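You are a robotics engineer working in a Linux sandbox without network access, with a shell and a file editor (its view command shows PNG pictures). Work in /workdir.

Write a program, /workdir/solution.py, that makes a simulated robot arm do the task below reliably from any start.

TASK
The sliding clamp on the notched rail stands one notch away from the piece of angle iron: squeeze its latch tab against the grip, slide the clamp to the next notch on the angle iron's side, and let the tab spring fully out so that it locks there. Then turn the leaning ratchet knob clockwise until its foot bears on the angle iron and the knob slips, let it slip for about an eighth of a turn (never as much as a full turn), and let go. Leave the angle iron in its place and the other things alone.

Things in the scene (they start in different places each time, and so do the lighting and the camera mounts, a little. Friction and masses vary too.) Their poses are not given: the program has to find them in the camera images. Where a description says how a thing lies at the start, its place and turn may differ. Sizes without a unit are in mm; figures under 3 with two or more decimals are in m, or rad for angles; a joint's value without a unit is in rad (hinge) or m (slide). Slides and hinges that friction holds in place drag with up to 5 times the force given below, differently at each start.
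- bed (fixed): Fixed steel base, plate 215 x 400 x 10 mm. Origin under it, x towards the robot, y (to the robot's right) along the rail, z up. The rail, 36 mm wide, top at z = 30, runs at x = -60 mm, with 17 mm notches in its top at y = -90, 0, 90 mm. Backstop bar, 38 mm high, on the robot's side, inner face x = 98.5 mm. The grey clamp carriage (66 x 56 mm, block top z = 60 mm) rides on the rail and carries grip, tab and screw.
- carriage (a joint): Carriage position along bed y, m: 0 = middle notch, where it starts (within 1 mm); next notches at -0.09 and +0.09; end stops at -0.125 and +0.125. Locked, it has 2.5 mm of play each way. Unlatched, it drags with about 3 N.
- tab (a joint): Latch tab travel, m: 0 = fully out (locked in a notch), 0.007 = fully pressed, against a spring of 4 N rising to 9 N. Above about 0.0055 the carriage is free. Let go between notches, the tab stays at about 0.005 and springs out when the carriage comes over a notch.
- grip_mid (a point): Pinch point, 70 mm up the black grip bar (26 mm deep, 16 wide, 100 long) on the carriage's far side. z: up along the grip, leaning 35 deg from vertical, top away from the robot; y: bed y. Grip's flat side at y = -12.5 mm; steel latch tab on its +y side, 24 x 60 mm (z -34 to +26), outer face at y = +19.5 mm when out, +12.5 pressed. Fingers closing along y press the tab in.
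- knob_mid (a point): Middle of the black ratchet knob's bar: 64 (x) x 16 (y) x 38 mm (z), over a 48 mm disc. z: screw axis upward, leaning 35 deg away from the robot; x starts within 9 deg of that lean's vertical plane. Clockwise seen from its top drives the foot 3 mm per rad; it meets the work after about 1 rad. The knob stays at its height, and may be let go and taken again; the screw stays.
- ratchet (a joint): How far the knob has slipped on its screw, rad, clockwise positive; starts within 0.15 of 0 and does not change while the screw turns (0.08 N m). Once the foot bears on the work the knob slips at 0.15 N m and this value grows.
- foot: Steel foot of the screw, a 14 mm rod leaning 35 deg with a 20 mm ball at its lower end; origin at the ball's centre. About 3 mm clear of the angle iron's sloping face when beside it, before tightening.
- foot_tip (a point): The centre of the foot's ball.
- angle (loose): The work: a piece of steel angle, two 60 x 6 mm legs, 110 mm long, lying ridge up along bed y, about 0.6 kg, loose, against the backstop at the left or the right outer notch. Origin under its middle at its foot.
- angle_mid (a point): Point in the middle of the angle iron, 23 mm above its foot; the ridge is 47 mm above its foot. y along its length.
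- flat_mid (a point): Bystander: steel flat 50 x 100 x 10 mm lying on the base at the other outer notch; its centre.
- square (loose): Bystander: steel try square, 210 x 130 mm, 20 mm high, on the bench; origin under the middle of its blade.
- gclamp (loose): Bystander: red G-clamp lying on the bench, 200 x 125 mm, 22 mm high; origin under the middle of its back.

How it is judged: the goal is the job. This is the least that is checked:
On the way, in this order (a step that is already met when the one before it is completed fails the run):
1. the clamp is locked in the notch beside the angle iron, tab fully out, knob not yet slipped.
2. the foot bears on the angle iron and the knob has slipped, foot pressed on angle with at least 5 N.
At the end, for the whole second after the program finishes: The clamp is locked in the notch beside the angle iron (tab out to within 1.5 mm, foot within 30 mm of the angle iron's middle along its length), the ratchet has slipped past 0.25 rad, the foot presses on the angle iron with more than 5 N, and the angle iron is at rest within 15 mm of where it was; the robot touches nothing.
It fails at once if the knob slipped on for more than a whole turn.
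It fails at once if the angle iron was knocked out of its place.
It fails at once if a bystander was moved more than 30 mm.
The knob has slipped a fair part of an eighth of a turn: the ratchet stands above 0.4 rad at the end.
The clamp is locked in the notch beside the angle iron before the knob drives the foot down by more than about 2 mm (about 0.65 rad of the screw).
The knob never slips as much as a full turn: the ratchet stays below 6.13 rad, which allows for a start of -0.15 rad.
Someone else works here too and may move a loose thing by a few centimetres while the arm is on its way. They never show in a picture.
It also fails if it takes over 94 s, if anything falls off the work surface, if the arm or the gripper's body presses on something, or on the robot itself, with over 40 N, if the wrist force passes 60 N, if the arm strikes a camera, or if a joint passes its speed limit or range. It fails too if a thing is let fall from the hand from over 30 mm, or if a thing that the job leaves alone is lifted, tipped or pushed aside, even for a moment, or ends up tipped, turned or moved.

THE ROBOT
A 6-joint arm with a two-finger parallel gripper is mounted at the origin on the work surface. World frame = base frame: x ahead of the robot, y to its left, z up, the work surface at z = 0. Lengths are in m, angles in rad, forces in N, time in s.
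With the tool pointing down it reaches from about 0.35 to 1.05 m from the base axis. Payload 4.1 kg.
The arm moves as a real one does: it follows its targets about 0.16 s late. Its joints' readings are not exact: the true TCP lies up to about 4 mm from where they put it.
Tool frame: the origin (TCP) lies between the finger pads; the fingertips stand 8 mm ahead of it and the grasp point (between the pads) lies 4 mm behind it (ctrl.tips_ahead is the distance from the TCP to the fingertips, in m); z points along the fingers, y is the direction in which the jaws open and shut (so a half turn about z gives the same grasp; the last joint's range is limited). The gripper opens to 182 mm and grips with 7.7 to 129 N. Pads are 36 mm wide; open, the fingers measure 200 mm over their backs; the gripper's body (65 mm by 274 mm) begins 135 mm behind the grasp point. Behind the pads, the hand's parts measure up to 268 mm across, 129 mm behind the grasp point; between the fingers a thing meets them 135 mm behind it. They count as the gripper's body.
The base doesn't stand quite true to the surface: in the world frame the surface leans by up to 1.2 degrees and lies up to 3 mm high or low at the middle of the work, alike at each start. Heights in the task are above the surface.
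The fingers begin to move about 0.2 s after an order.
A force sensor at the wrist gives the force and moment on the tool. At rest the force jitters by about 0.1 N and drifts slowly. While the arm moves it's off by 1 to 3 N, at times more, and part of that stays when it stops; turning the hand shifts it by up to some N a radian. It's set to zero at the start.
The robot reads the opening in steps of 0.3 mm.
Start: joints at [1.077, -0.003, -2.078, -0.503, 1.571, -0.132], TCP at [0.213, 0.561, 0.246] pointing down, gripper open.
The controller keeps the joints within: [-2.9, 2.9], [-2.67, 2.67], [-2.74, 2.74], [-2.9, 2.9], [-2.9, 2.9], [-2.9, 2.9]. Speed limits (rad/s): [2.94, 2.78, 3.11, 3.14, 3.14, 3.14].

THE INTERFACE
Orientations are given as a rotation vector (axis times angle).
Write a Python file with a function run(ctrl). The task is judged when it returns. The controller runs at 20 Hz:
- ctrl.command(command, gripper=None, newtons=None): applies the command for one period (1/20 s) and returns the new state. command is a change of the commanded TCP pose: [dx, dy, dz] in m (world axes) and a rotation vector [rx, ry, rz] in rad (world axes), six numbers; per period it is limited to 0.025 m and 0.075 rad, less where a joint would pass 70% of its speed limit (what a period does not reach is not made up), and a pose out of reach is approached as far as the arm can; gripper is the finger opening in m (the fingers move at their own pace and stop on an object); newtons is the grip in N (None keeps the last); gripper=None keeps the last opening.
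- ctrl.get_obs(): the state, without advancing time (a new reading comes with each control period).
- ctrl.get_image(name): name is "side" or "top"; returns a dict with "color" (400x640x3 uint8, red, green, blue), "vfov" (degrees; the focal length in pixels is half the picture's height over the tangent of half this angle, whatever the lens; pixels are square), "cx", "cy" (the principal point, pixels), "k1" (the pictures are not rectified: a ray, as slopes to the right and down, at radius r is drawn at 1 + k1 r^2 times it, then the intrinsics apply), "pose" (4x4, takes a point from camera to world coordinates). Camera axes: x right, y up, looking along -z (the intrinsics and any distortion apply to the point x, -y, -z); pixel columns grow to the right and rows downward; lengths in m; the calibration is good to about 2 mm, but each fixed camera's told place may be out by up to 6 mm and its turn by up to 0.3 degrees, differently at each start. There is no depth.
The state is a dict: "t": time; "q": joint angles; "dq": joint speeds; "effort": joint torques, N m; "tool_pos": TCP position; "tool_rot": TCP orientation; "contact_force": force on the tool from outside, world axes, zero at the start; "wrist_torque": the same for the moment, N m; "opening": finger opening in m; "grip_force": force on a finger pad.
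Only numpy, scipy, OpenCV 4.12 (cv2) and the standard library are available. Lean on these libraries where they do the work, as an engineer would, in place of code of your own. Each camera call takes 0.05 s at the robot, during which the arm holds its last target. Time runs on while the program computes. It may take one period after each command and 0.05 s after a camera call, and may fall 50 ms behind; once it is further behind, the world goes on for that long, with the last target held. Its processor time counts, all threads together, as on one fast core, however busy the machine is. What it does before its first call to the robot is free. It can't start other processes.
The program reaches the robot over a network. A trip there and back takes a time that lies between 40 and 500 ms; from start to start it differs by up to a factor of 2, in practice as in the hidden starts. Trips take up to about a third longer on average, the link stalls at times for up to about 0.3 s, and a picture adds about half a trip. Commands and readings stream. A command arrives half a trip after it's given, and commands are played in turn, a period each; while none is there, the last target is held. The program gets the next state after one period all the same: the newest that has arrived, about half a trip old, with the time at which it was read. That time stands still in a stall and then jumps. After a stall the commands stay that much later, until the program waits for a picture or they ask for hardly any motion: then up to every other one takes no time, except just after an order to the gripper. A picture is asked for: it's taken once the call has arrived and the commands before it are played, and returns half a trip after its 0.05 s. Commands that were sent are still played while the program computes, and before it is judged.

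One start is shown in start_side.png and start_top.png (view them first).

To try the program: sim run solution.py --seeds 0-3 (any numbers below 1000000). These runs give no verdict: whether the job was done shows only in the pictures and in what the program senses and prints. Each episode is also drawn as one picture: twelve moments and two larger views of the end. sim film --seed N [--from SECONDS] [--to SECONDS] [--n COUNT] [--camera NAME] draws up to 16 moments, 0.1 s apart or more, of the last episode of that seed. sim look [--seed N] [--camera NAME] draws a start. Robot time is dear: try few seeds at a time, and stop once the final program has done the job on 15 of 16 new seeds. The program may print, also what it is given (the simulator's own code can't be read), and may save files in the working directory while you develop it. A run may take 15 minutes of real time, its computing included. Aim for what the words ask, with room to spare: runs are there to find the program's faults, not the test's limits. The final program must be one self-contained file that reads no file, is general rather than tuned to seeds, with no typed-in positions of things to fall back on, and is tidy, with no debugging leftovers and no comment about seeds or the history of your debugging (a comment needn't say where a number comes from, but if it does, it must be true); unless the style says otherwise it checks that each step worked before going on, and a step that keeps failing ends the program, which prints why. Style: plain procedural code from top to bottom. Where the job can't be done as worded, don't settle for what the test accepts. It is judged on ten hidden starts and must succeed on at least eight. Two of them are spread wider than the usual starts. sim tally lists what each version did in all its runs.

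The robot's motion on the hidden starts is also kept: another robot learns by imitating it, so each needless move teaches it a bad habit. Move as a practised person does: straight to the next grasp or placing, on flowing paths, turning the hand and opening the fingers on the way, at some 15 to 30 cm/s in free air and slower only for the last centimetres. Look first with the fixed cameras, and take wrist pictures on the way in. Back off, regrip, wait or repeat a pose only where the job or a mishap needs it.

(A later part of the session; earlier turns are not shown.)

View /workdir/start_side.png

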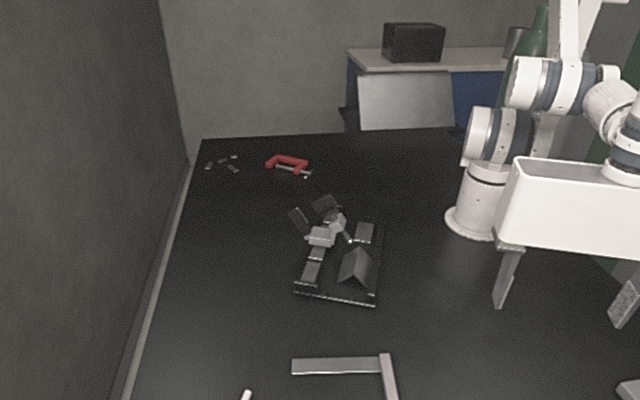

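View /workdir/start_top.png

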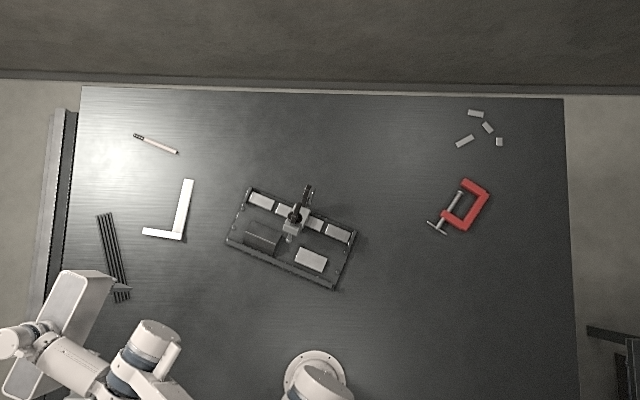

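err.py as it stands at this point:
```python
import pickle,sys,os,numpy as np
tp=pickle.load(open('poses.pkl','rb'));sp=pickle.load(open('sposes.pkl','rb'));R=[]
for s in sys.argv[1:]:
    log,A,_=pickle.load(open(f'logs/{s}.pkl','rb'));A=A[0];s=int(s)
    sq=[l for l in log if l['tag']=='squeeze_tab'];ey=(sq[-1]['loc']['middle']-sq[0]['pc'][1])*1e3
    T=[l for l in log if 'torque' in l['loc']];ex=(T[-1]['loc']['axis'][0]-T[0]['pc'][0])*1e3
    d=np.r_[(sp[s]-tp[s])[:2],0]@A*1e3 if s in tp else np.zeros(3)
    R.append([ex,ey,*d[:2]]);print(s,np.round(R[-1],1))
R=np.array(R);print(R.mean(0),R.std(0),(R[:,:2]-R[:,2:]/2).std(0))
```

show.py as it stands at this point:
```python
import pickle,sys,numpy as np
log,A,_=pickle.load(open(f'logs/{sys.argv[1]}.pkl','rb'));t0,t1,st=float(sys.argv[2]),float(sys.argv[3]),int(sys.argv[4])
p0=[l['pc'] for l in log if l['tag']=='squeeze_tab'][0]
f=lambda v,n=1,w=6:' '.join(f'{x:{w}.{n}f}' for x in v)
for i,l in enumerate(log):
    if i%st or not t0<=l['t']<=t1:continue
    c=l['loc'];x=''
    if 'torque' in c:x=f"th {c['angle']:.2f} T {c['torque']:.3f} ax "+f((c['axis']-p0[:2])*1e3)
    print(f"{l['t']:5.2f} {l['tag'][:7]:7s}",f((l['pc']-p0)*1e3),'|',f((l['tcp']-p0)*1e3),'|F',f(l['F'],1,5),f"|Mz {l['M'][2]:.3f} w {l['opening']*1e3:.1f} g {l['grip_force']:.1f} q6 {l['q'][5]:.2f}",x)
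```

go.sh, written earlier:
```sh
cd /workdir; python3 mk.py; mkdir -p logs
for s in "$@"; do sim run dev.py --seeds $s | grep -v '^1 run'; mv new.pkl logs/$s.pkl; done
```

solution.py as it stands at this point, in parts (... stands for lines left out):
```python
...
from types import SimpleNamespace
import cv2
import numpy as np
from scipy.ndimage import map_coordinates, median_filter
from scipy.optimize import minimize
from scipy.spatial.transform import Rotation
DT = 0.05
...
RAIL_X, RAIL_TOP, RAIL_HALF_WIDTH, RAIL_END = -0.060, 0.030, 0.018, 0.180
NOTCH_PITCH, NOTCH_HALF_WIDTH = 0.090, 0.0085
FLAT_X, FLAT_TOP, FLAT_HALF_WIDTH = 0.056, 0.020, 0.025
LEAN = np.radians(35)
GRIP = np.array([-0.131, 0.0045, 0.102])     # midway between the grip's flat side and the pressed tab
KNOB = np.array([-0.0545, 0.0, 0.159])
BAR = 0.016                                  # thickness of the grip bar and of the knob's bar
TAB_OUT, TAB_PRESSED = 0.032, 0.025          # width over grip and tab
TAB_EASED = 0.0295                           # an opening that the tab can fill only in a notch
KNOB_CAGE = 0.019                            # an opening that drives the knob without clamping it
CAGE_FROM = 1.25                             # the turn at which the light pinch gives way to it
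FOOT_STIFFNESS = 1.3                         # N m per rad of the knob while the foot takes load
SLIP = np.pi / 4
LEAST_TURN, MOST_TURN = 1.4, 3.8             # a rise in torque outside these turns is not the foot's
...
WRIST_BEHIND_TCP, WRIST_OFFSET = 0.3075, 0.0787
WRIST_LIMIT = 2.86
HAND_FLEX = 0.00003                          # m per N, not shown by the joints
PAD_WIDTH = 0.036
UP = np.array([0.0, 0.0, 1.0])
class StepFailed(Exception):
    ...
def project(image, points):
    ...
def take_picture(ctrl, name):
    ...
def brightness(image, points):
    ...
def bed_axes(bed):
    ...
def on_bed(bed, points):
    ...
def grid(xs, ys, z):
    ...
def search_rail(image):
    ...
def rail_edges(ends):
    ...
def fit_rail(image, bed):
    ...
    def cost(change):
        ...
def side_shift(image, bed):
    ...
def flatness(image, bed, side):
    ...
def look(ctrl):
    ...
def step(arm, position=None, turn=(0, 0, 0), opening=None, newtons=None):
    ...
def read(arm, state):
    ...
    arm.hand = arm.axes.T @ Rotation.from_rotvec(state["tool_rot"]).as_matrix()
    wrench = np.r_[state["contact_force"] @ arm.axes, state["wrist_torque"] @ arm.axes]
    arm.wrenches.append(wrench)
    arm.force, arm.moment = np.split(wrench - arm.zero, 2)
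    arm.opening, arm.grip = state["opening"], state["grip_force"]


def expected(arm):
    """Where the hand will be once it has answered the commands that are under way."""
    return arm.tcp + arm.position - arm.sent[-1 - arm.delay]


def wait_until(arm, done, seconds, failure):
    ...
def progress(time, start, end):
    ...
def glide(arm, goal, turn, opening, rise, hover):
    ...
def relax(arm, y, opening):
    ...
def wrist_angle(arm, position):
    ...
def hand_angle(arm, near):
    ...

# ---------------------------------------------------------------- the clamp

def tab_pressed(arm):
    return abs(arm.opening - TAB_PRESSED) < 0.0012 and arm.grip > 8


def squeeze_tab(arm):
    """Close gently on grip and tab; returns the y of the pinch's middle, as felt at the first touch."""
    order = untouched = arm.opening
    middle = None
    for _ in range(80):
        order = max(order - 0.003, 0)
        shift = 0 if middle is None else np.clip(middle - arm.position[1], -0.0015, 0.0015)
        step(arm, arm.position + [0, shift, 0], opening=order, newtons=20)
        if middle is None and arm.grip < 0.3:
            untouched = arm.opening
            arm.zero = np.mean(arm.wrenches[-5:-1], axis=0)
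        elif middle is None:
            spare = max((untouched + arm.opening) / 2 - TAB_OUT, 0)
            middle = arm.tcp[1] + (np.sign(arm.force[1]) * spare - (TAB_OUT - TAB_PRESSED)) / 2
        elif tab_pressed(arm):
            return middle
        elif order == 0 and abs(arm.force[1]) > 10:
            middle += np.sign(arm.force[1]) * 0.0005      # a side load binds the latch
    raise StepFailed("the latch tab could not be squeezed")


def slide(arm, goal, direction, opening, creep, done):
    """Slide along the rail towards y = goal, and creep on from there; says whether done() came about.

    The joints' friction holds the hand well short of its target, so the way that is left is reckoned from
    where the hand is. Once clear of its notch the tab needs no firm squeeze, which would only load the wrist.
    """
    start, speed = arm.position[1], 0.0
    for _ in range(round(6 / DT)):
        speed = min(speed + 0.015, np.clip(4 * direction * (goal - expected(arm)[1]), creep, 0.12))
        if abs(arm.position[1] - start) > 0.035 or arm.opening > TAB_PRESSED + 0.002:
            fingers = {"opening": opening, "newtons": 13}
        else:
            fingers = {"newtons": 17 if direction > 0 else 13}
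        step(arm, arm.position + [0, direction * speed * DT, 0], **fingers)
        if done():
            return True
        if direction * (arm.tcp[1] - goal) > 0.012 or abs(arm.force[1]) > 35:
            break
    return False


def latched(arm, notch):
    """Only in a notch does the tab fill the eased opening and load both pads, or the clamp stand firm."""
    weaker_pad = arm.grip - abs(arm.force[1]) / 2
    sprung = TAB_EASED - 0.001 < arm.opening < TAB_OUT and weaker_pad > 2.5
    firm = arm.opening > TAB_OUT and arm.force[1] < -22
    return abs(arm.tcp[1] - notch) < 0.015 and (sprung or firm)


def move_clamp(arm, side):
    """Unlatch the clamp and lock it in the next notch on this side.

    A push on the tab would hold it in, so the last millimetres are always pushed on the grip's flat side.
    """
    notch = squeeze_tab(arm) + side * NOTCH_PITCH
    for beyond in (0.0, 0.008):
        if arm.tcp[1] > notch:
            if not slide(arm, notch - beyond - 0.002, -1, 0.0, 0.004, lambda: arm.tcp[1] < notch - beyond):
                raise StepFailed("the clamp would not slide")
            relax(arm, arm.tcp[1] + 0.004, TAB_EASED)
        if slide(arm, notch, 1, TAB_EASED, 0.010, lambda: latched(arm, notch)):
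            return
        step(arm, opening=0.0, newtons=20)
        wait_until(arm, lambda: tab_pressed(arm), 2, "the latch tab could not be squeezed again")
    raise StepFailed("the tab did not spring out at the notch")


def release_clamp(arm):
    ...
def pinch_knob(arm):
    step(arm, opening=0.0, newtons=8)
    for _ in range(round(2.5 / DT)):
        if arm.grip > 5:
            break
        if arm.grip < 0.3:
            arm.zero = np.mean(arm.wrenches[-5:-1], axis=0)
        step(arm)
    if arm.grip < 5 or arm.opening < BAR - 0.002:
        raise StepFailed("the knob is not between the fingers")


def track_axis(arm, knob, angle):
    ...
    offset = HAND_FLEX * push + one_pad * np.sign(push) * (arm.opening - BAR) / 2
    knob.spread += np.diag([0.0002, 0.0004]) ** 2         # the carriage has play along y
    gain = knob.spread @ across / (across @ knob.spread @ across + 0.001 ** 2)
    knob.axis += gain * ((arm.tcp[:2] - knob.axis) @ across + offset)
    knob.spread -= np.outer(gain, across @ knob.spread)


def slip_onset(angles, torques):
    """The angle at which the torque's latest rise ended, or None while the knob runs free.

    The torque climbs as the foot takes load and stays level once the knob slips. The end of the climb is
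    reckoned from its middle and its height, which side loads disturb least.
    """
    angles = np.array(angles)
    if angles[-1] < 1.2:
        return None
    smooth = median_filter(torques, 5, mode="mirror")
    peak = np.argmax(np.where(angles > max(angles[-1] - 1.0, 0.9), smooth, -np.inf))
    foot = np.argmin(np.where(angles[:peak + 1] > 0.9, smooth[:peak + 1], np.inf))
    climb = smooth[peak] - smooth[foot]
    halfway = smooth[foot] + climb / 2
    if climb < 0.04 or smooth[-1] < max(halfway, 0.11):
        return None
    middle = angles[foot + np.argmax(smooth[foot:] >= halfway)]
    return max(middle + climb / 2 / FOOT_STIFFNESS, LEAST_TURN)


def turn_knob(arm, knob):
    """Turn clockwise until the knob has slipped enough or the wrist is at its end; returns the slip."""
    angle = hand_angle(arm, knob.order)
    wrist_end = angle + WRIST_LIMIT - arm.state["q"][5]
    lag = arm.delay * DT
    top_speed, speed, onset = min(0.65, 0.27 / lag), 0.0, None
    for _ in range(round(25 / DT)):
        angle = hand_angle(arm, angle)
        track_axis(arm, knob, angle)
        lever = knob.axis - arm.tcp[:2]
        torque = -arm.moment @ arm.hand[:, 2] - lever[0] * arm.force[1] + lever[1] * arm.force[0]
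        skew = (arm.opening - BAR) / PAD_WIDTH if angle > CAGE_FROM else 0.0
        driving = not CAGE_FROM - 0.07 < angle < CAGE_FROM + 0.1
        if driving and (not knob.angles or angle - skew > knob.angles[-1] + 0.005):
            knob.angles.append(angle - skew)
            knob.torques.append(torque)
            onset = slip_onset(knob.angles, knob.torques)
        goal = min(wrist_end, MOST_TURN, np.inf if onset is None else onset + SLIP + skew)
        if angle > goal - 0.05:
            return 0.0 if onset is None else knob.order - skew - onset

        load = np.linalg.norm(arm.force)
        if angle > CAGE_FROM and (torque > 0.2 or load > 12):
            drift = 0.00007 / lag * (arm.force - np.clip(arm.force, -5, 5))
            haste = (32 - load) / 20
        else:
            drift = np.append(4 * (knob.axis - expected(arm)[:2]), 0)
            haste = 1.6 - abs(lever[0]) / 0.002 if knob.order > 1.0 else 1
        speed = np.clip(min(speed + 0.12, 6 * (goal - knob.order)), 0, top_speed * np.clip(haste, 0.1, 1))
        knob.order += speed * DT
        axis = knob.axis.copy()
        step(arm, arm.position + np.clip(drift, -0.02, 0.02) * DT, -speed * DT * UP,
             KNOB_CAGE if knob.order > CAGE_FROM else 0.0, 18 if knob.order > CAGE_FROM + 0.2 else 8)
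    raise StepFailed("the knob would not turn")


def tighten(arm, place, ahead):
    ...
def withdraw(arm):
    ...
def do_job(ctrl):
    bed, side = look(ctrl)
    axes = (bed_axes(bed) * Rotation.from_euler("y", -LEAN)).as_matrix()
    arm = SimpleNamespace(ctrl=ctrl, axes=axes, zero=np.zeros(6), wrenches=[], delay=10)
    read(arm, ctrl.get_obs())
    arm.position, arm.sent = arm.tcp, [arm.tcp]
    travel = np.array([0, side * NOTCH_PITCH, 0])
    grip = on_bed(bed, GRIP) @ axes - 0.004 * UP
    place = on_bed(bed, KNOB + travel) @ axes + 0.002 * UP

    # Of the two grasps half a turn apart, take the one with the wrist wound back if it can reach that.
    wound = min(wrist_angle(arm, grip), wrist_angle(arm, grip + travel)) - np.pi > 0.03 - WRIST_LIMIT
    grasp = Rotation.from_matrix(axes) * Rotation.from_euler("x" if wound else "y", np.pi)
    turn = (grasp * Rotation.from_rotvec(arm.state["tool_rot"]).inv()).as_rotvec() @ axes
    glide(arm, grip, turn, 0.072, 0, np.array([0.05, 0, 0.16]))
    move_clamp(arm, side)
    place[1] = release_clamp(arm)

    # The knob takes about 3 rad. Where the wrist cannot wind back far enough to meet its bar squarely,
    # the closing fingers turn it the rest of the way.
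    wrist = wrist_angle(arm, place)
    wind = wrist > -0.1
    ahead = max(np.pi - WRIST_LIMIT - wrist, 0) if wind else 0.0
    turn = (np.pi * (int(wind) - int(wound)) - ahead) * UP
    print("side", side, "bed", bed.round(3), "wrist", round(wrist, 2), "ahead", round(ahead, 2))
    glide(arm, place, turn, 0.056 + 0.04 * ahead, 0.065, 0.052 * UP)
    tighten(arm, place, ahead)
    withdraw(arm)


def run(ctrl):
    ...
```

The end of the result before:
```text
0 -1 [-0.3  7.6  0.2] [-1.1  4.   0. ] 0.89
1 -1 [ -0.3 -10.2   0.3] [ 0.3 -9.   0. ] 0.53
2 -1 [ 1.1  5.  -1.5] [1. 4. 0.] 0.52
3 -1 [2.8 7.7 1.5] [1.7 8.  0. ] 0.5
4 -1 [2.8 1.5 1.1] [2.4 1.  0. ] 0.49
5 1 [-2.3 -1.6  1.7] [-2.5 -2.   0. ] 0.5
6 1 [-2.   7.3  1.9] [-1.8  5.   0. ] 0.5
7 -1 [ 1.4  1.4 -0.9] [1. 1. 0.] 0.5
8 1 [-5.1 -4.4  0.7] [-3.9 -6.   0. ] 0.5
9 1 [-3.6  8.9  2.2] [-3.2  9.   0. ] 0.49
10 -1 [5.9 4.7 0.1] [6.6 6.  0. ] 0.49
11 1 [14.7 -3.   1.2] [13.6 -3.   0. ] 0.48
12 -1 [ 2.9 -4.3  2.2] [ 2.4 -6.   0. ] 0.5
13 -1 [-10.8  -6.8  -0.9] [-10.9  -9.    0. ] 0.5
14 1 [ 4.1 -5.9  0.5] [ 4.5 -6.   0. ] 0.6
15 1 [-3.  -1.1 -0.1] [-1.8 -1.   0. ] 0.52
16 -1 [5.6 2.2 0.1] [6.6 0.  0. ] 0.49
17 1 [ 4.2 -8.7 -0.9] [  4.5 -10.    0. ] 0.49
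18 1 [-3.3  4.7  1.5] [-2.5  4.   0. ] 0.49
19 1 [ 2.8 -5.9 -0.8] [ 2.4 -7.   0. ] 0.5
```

```bash
cd /workdir; python3 - <<'E'
s=open('solution.py').read()
def rep(a,b):
    global s
    assert s.count(a)==1,(a,s.count(a))
    s=s.replace(a,b)
rep("def slide(arm, goal, direction, opening, creep, done):","def slide(arm, home, goal, direction, done):")
rep("where the hand is. Once clear of its notch the tab needs no firm squeeze, which would only load the wrist.","where the hand is. Clear of the notch at y = home a firm squeeze would only load the wrist.")
rep("    start, speed = arm.position[1], 0.0\n","    speed, creep = 0.0, 0.010 if direction > 0 else 0.005\n")
rep('''        if abs(arm.position[1] - start) > 0.035 or arm.opening > TAB_PRESSED + 0.002:
            fingers = {"opening": opening, "newtons": 13}
        else:
            fingers = {"newtons": 17 if direction > 0 else 13}
        step(arm, arm.position + [0, direction * speed * DT, 0], **fingers)
''','''        clear = abs(arm.position[1] - home) > 0.035
        step(arm, arm.position + [0, direction * speed * DT, 0],
             opening=TAB_EASED if clear and direction > 0 else 0.0, newtons=13 if clear else 17)
''')
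rep("    notch = squeeze_tab(arm) + side * NOTCH_PITCH\n","    home = squeeze_tab(arm)\n    notch = home + side * NOTCH_PITCH\n")
rep("slide(arm, notch - beyond - 0.002, -1, 0.0, 0.004, lambda","slide(arm, home, notch - beyond - 0.002, -1, lambda")
rep("slide(arm, notch, 1, TAB_EASED, 0.010, lambda","slide(arm, home, notch, 1, lambda")
open('solution.py','w').write(s)
E
bash go.sh 100 101 102 103 104 105; python3 plot.py 100 101 102 103 104 105;python3 err.py 100 101 102 103 104 105
```

View /workdir/z.png

```text
seed 100: ran (21.02 s, 0.28 s of it while the program computed)
  peaks (forces smoothed over 0.04 s; joint_speed as a share of its limit): {'wrist_N': 34.44, 'joint_speed': 0.44}
  printed:
    side 1 bed [ 0.556 -0.014 -0.313] wrist -0.01 ahead 0.29
    slip 0.78 order 2.89 q6 -0.3 delay 8 c [ 1.3 -2. ]
seed 100 drawn, picture: /workdir/pics/film_39_100.png
seed 101: ran (20.83 s, 0.25 s of it while the program computed)
  peaks (forces smoothed over 0.04 s; joint_speed as a share of its limit): {'wrist_N': 34.16, 'joint_speed': 0.26}
  printed:
    side -1 bed [ 0.56  -0.034  0.403] wrist -0.26 ahead 0.0
    slip 0.78 order 2.53 q6 2.22 delay 9 c [2.9 1.1]
seed 101 drawn, picture: /workdir/pics/film_40_101.png
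seed 102: ran (23.21 s, 0.21 s of it while the program computed)
  peaks (forces smoothed over 0.04 s; joint_speed as a share of its limit): {'wrist_N': 35.89, 'joint_speed': 0.44}
  printed:
    side -1 bed [ 0.59  -0.036 -0.508] wrist 0.27 ahead 0.01
    slip 0.78 order 2.89 q6 -0.02 delay 8 c [ 5.2 -1.7]
seed 102 drawn, picture: /workdir/pics/film_41_102.png
seed 103: ran (20.53 s, 0.18 s of it while the program computed)
  peaks (forces smoothed over 0.04 s; joint_speed as a share of its limit): {'wrist_N': 28.22, 'joint_speed': 0.25}
  printed:
    side 1 bed [ 0.504 -0.067 -0.204] wrist -0.16 ahead 0.0
    slip 0.78 order 2.89 q6 2.69 delay 10 c [-1.2  1.4]
seed 103 drawn, picture: /workdir/pics/film_42_103.png
seed 104: ran (22.53 s, 0.23 s of it while the program computed)
  peaks (forces smoothed over 0.04 s; joint_speed as a share of its limit): {'wrist_N': 26.29, 'joint_speed': 0.23}
  printed:
    side 1 bed [ 0.474 -0.02  -0.084] wrist -0.18 ahead 0.0
    slip 0.78 order 2.95 q6 2.72 delay 9 c [-5.9  2.1]
seed 104 drawn, picture: /workdir/pics/film_43_104.png
seed 105: ran (22.73 s, 0.12 s of it while the program computed)
  peaks (forces smoothed over 0.04 s; joint_speed as a share of its limit): {'wrist_N': 32.99, 'joint_speed': 0.44}
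  printed:
    side -1 bed [ 0.555  0.046 -0.164] wrist 0.15 ahead 0.13
    slip 0.78 order 2.64 q6 -0.4 delay 10 c [ 2.8 -1.1]
seed 105 drawn, picture: /workdir/pics/film_44_105.png
100 [ 1.5 -5.   0.   0. ]
101 [ 2.9 -3.   0.   0. ]
102 [ 5.3 -2.2  0.   0. ]
103 [-1.2  8.4  0.   0. ]
104 [-5.8 -9.5  0.   0. ]
105 [2.4 3.8 0.  0. ]
[ 0.85998106 -1.23778068  0.          0.        ] [3.54389855 5.84750981 0.         0.        ] [3.54389855 5.84750981]
```

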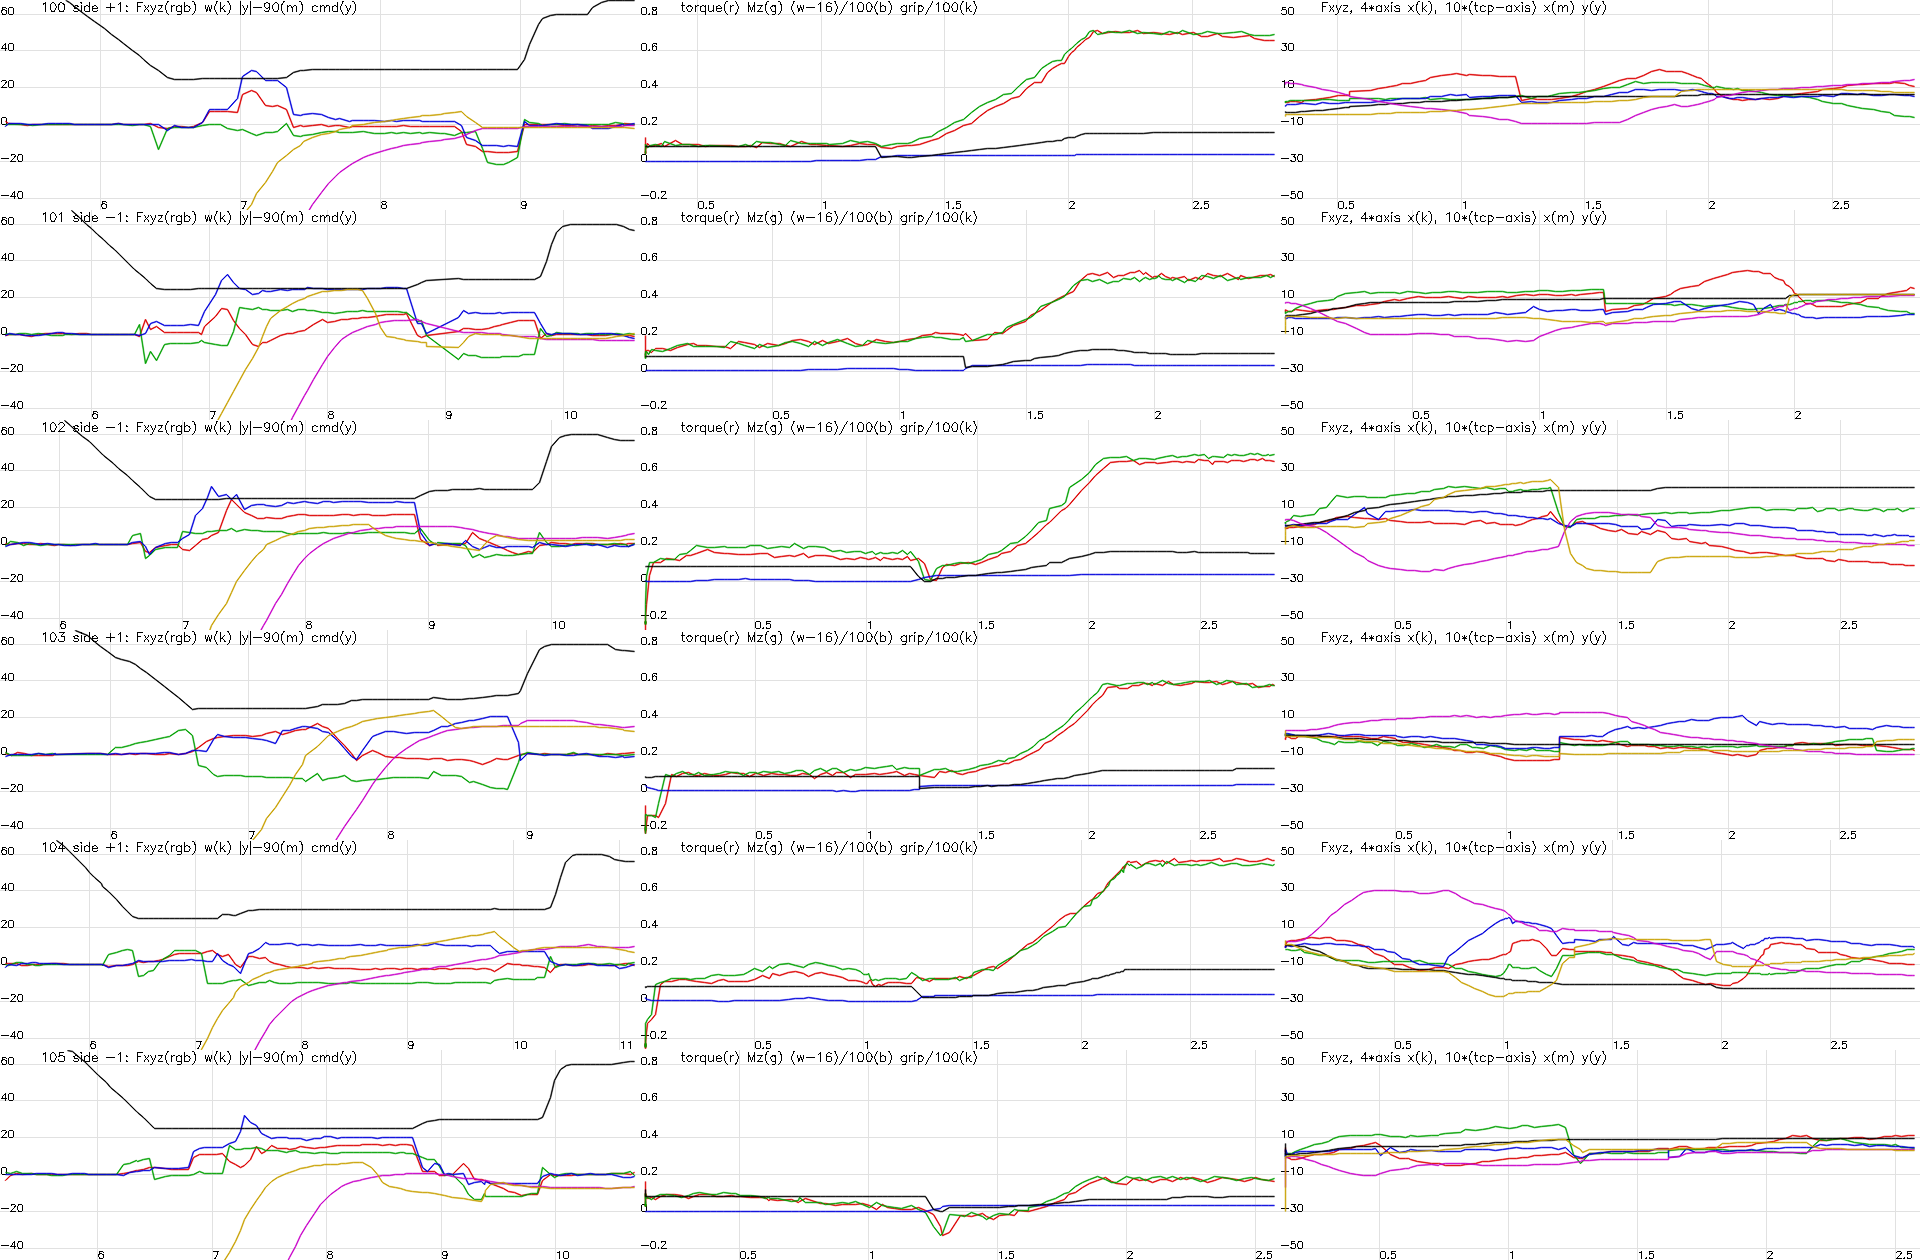

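```bash
cd /workdir; python3 show.py 104 5.6 6.7 1 | cut -c1-120; python3 show.py 103 5.7 6.7 1 | cut -c1-120; python3 show.py 100 6.2 6.7 1 | cut -c1-120
```

View /workdir/pics/film_39_100.png

```text
 5.64 squeeze    0.0    0.0    0.0 |    0.3   -0.5    1.8 |F   0.3   0.2   0.5 |Mz 0.006 w 70.2 g 0.0 q6 -0.07 
 5.68 squeeze    0.0    0.0    0.0 |    0.3   -0.5    1.7 |F   0.3   0.2   0.3 |Mz -0.015 w 67.9 g 0.0 q6 -0.07 
 5.75 squeeze    0.0    0.0    0.0 |    0.2   -0.5    1.5 |F   0.3   0.1   0.2 |Mz 0.004 w 64.7 g 0.0 q6 -0.07 
 5.81 squeeze    0.0    0.0    0.0 |    0.3   -0.5    1.3 |F   0.0  -0.1   0.2 |Mz -0.004 w 61.6 g 0.0 q6 -0.07 
 5.86 squeeze    0.0    0.0    0.0 |    0.3   -0.5    1.1 |F   0.1  -0.3   0.1 |Mz -0.006 w 58.7 g 0.0 q6 -0.07 
 5.90 squeeze    0.0    0.0    0.0 |    0.3   -0.5    1.0 |F  -0.0  -0.2   0.2 |Mz 0.005 w 56.1 g 0.0 q6 -0.07 
 5.96 squeeze    0.0    0.0    0.0 |    0.3   -0.5    0.9 |F   0.0  -0.1  -0.1 |Mz -0.002 w 52.7 g 0.0 q6 -0.07 
 6.00 squeeze    0.0    0.0    0.0 |    0.3   -0.5    0.9 |F  -0.1  -0.1  -0.1 |Mz 0.003 w 50.0 g 0.0 q6 -0.07 
 6.05 squeeze    0.0    0.0    0.0 |    0.3   -0.4    0.8 |F   0.0  -0.0  -0.1 |Mz -0.008 w 47.2 g 0.0 q6 -0.07 
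 6.11 squeeze    0.0    0.0    0.0 |    0.3   -0.4    0.8 |F  -0.1   0.1  -0.1 |Mz 0.003 w 43.8 g 0.0 q6 -0.07 
 6.12 squeeze    0.0    0.0    0.0 |    0.3   -0.4    0.8 |F  -0.1  -0.6   0.1 |Mz -0.015 w 42.4 g 1.0 q6 -0.07 
 6.17 squeeze    0.0   -1.5    0.0 |    0.3    0.6    0.8 |F  -1.1   5.1  -1.7 |Mz 0.007 w 39.6 g 2.5 q6 -0.07 
 6.25 squeeze    0.0   -3.0    0.0 |    0.3    1.0    0.8 |F  -0.4   6.2  -0.7 |Mz -0.016 w 35.1 g 3.1 q6 -0.07 
 6.31 squeeze    0.0   -4.5    0.0 |    0.3    1.2    0.8 |F  -0.5   7.3  -0.5 |Mz -0.028 w 31.7 g 3.6 q6 -0.07 
 6.36 squeeze    0.0   -6.0    0.0 |    0.3    1.4    0.8 |F  -0.5   8.1  -0.2 |Mz -0.044 w 28.8 g 4.1 q6 -0.07 
 6.41 squeeze    0.0   -7.5    0.0 |    0.3    1.5    0.8 |F  -0.1   7.4   0.5 |Mz -0.027 w 25.9 g 7.0 q6 -0.07 
 6.46 squeeze    0.0   -9.0    0.0 |    0.3    1.2    0.8 |F   1.5  -6.6   2.3 |Mz 0.048 w 24.9 g 19.8 q6 -0.07 
 6.51 slide      0.0   -8.3    0.0 |    0.3    1.2    0.8 |F   1.1  -6.2   1.5 |Mz 0.041 w 24.9 g 19.9 q6 -0.07 
 6.56 slide      0.0   -6.8    0.0 |    0.3    1.2    0.8 |F   1.3  -3.9   1.6 |Mz 0.027 w 24.9 g 19.9 q6 -0.07 
 6.60 slide      0.0   -4.5    0.0 |    0.3    1.2    0.8 |F   1.3  -3.6   1.5 |Mz 0.012 w 24.9 g 19.9 q6 -0.07 
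 6.65 slide      0.0   -1.5    0.0 |    0.3    1.1    0.8 |F   2.1   0.3   1.8 |Mz 0.005 w 24.9 g 19.9 q6 -0.07 
 6.69 slide      0.0    2.2    0.0 |    0.3    1.1    0.8 |F   2.6   2.5   1.8 |Mz 0.023 w 24.9 g 19.9 q6 -0.06 
 5.83 squeeze    0.0    0.0    0.0 |    0.3   -0.5    1.5 |F   0.5   0.0   0.3 |Mz -0.022 w 64.7 g 0.0 q6 -0.05 
 5.89 squeeze    0.0    0.0    0.0 |    0.3   -0.5    1.3 |F   0.5   0.0   0.2 |Mz -0.027 w 61.0 g 0.0 q6 -0.05 
 5.93 squeeze    0.0    0.0    0.0 |    0.3   -0.5    1.1 |F   0.5   0.0   0.3 |Mz -0.014 w 58.7 g 0.0 q6 -0.05 
 5.98 squeeze    0.0    0.0    0.0 |    0.3   -0.5    1.0 |F   0.2   0.2   0.2 |Mz -0.013 w 55.8 g 0.0 q6 -0.05 
 6.04 squeeze    0.0    0.0    0.0 |    0.3   -0.1    0.9 |F   0.1   3.8   0.3 |Mz -0.017 w 52.4 g 1.5 q6 -0.05 
 6.08 squeeze    0.0    1.5    0.0 |    0.3    0.3    0.9 |F   0.1   3.7   0.0 |Mz 0.004 w 51.6 g 1.8 q6 -0.05 
 6.14 squeeze    0.0    3.0    0.0 |    0.3    0.5    0.9 |F   0.2   4.9   0.6 |Mz -0.012 w 50.6 g 2.4 q6 -0.05 
 6.18 squeeze    0.0    4.5    0.0 |    0.3    0.7    0.9 |F   0.2   6.1   0.3 |Mz -0.015 w 48.7 g 2.7 q6 -0.05 
 6.22 squeeze    0.0    6.0    0.0 |    0.3    0.9    0.9 |F   0.5   6.4   0.7 |Mz -0.021 w 46.9 g 3.0 q6 -0.05 
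 6.26 squeeze    0.0    7.4    0.0 |    0.3    1.0    0.9 |F   0.3   6.9   0.7 |Mz -0.009 w 44.5 g 3.3 q6 -0.05 
 6.33 squeeze    0.0    7.4    0.0 |    0.3    1.3    0.9 |F   0.2   8.0   0.7 |Mz -0.007 w 40.9 g 3.9 q6 -0.05 
 6.39 squeeze    0.0    7.4    0.0 |    0.3    1.6    0.9 |F   0.2   9.1   0.9 |Mz -0.020 w 36.7 g 4.5 q6 -0.05 
 6.42 squeeze    0.0    7.4    0.0 |    0.3    1.7    0.9 |F   0.5   9.6   1.1 |Mz -0.023 w 34.8 g 4.8 q6 -0.05 
 6.49 squeeze    0.0    7.4    0.0 |    0.3    2.7    1.0 |F  -0.1  13.2   0.1 |Mz -0.023 w 30.7 g 6.5 q6 -0.05 
 6.54 squeeze    0.0    7.9    0.0 |    0.3    3.4    1.0 |F   0.3  13.5   0.8 |Mz -0.014 w 27.5 g 6.8 q6 -0.05 
 6.59 squeeze    0.0    8.4    0.0 |    0.3    4.1    1.0 |F   1.6  10.4   2.1 |Mz 0.103 w 24.6 g 19.5 q6 -0.05 
 6.63 slide      0.0    9.2    0.0 |    0.3    4.2    1.0 |F   3.6  -6.0   2.0 |Mz 0.167 w 24.9 g 19.9 q6 -0.05 
 6.69 slide      0.0   10.7    0.0 |    0.3    4.2    1.0 |F   6.9  -7.3   1.6 |Mz 0.250 w 24.9 g 19.9 q6 -0.05 
 6.22 squeeze    0.0    0.0    0.0 |    0.2    0.1    0.8 |F   0.1  -0.5  -0.1 |Mz -0.007 w 40.1 g 0.0 q6 0.07 
 6.28 squeeze    0.0    0.0    0.0 |    0.3   -0.3    0.8 |F   0.1  -0.3   0.0 |Mz -0.007 w 37.2 g 0.0 q6 0.07 
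 6.31 squeeze    0.0    0.0    0.0 |    0.3   -0.4    0.7 |F   0.2   0.0   0.2 |Mz -0.010 w 35.1 g 0.0 q6 0.07 
 6.36 squeeze    0.0    0.0    0.0 |    0.3   -0.7    0.7 |F   0.3  -1.0  -0.3 |Mz 0.027 w 32.2 g 1.6 q6 0.07 
 6.42 squeeze    0.0   -1.5    0.0 |    0.3   -1.4    0.7 |F  -1.7 -13.7  -0.0 |Mz 0.087 w 29.1 g 16.7 q6 0.07 
 6.47 squeeze    0.0   -3.0    0.0 |    0.3   -2.2    0.7 |F  -2.1  -2.4  -3.5 |Mz 0.015 w 25.4 g 9.3 q6 0.07 
 6.53 slide      0.0   -2.3    0.0 |    0.3   -2.1    0.7 |F  -1.1  -1.6  -0.8 |Mz 0.064 w 24.6 g 19.9 q6 0.07 
 6.58 slide      0.0   -0.8    0.0 |    0.3   -2.1    0.7 |F  -1.2  -1.6  -1.5 |Mz 0.062 w 24.6 g 19.9 q6 0.07 
 6.62 slide      0.0    1.5    0.0 |    0.3   -2.1    0.7 |F  -1.4  -1.6  -1.4 |Mz 0.059 w 24.6 g 19.9 q6 0.07 
 6.67 slide      0.0    4.5    0.0 |    0.3   -2.1    0.7 |F  -1.3  -1.6  -1.4 |Mz 0.066 w 24.6 g 19.9 q6 0.07
```

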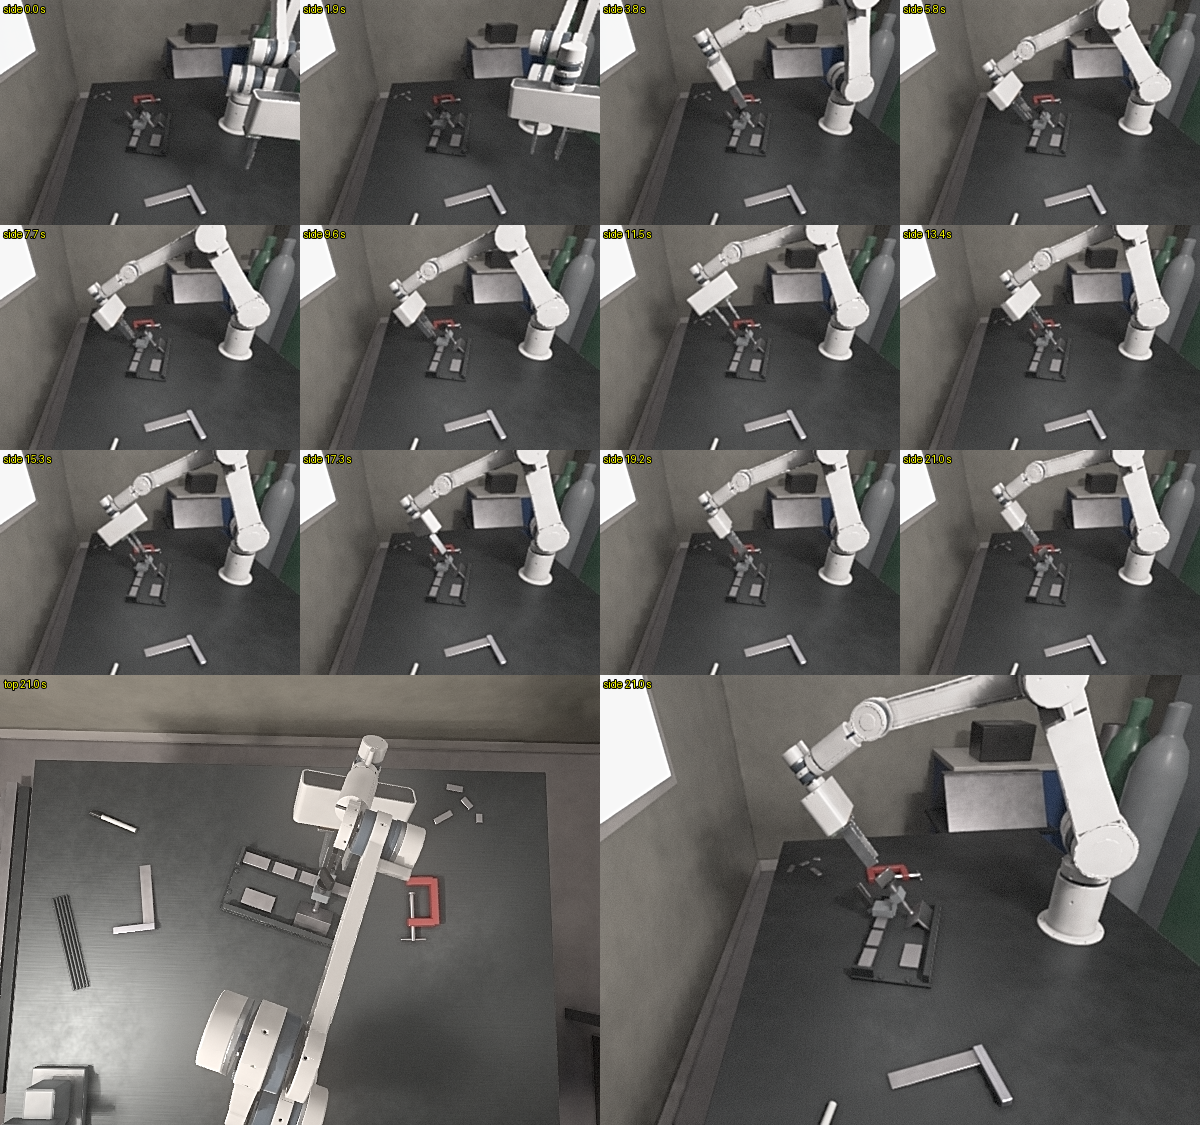

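```bash
cd /workdir; python3 - <<'E'
s=open('solution.py').read()
def rep(a,b):
    global s
    assert s.count(a)==1,(a,s.count(a))
    s=s.replace(a,b)
def between(a,b,new):
    global s
    i=s.index(a);j=s.index(b,i);s=s[:i]+new+s[j:]
between("def squeeze_tab","def slide",'''def squeeze_tab(arm):
    """Close gently on grip and tab; returns the y of the pinch's middle, as felt at the first touch."""
    order = untouched = arm.opening
    aim, touch, middle = arm.position[1], None, None
    for _ in range(round(5 / DT)):
        order = max(order - 0.003, 0)
        shift = np.clip(aim - arm.position[1], -0.0015, 0.0015)
        step(arm, arm.position + [0, shift, 0], opening=order, newtons=20)
        if middle is None and arm.grip < 0.3:
            untouched, touch = arm.opening, None
            zero_wrist(arm)
        elif middle is None:
            # The room to spare when one pad touches is all on the other side; the wrist tells which pad it is.
            touch = touch or (arm.tcp[1], max((untouched + arm.opening) / 2 - TAB_OUT, 0))
            if abs(arm.force[1]) > 2.5 or arm.opening < TAB_OUT:
                y, spare = touch
                aim = middle = y + (np.sign(arm.force[1]) * spare - (TAB_OUT - TAB_PRESSED)) / 2
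        elif tab_pressed(arm):
            return middle
        elif arm.grip > 18 and abs(arm.force[1]) > 10:
            aim += np.sign(arm.force[1]) * 0.0005         # a side load binds the latch
    raise StepFailed("the latch tab could not be squeezed")


''')
rep('''def expected(arm):''','''def zero_wrist(arm):
    arm.zero = np.mean(arm.wrenches[-5:-1], axis=0)


def expected(arm):''')
rep('''            arm.zero = np.mean(arm.wrenches[-5:-1], axis=0)
        step(arm)''','''            zero_wrist(arm)
        step(arm)''')
between("def slip_onset","def turn_knob",'''def slip_onset(angles, torques):
    """The angle at which the torque stopped climbing, or None while the knob runs free.

    The torque climbs as the foot takes load and stays level once the knob slips. The end of the climb is
    reckoned from its middle and its height, which side loads and the sensor's drift disturb least.
    """
    if len(angles) < 10:
        return None
    smooth = median_filter(torques, 5, mode="mirror")
    climbs = smooth - np.minimum.accumulate(smooth)
    top = np.argmax(climbs)
    if climbs[top] < 0.04:
        return None
    bottom = np.argmin(smooth[:top])
    middle = angles[bottom + np.argmax(climbs[bottom:] >= climbs[top] / 2)]
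    return max(middle + climbs[top] / 2 / FOOT_STIFFNESS, LEAST_TURN)


''')
rep('''        driving = not CAGE_FROM - 0.07 < angle < CAGE_FROM + 0.1
        if driving and (not knob.angles or angle - skew > knob.angles[-1] + 0.005):''','''        taking_up_slack = CAGE_FROM - 0.07 < angle < CAGE_FROM + 0.1
        if not taking_up_slack and angle - skew > max(knob.angles, default=LEAST_TURN - 0.5) + 0.005:''')
rep("< 0.015 and (sprung","< 0.025 and (sprung")
rep("slide(arm, home, notch, 1, lambda","slide(arm, home, notch + beyond, 1, lambda")
rep("turn, 0.072, 0,","turn, 0.076, 0,")
open('solution.py','w').write(s)
s=open('mk.py').read()
s=s.replace("import os\n","import os\nfor r in filter(None,os.environ.get('INJ','').split(';;')):\n    a,b=r.split('=>');assert a in s,a;s=s.replace(a,b)\n",1)
open('mk.py','w').write(s)
E
echo "--- flat side first by +12 mm, x +8"; INJ='    bed, side = look(ctrl)=>    bed, side = look(ctrl); bed[:2]+=bed_axes(bed).apply([.008,.010,0])[:2]' bash go.sh 100; cp logs/100.pkl logs/900.pkl
echo "--- x -10, y -8"; INJ='    bed, side = look(ctrl)=>    bed, side = look(ctrl); bed[:2]+=bed_axes(bed).apply([-.008,-.012,0])[:2]' bash go.sh 102; cp logs/102.pkl logs/901.pkl
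echo "--- notch misjudged by 7 mm, and wrist range cut"; INJ='notch = home + side * NOTCH_PITCH=>notch = home + side * NOTCH_PITCH+.009;;angle + WRIST_LIMIT - arm=>angle + 1.75 - arm' bash go.sh 101; cp logs/101.pkl logs/902.pkl
python3 plot.py 900 901 902
```

View /workdir/z.png

```text
--- flat side first by +12 mm, x +8
seed 100: ran (22.12 s, 0.12 s of it while the program computed)
  peaks (forces smoothed over 0.04 s; joint_speed as a share of its limit): {'wrist_N': 39.5, 'joint_speed': 0.44}
  printed:
    side 1 bed [ 0.545 -0.021 -0.313] wrist -0.01 ahead 0.29
    slip 0.78 order 2.83 q6 -0.36 delay 8 c [-5.  2.]
seed 100 drawn, picture: /workdir/pics/film_45_100.png
--- x -10, y -8
seed 102: ran (24.56 s, 0.1 s of it while the program computed)
  peaks (forces smoothed over 0.04 s; joint_speed as a share of its limit): {'wrist_N': 32.25, 'joint_speed': 0.44}
  printed:
    side -1 bed [ 0.603 -0.03  -0.508] wrist 0.27 ahead 0.01
    slip 0.78 order 2.91 q6 0.01 delay 8 c [12.1 -2.1]
seed 102 drawn, picture: /workdir/pics/film_46_102.png
--- notch misjudged by 7 mm, and wrist range cut
seed 101: ran (30.57 s, 0.1 s of it while the program computed)
  peaks (forces smoothed over 0.04 s; joint_speed as a share of its limit): {'wrist_N': 33.21, 'joint_speed': 0.45}
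  printed:
    side -1 bed [ 0.559 -0.034  0.403] wrist -0.27 ahead 0.0
    slip 0.3 order 2.01 q6 1.7 delay 9 c [2.2 2.2]
    slip 0.78 order 2.54 q6 -0.9 delay 9 c [2.5 1.6]
seed 101 drawn, picture: /workdir/pics/film_47_101.png
```

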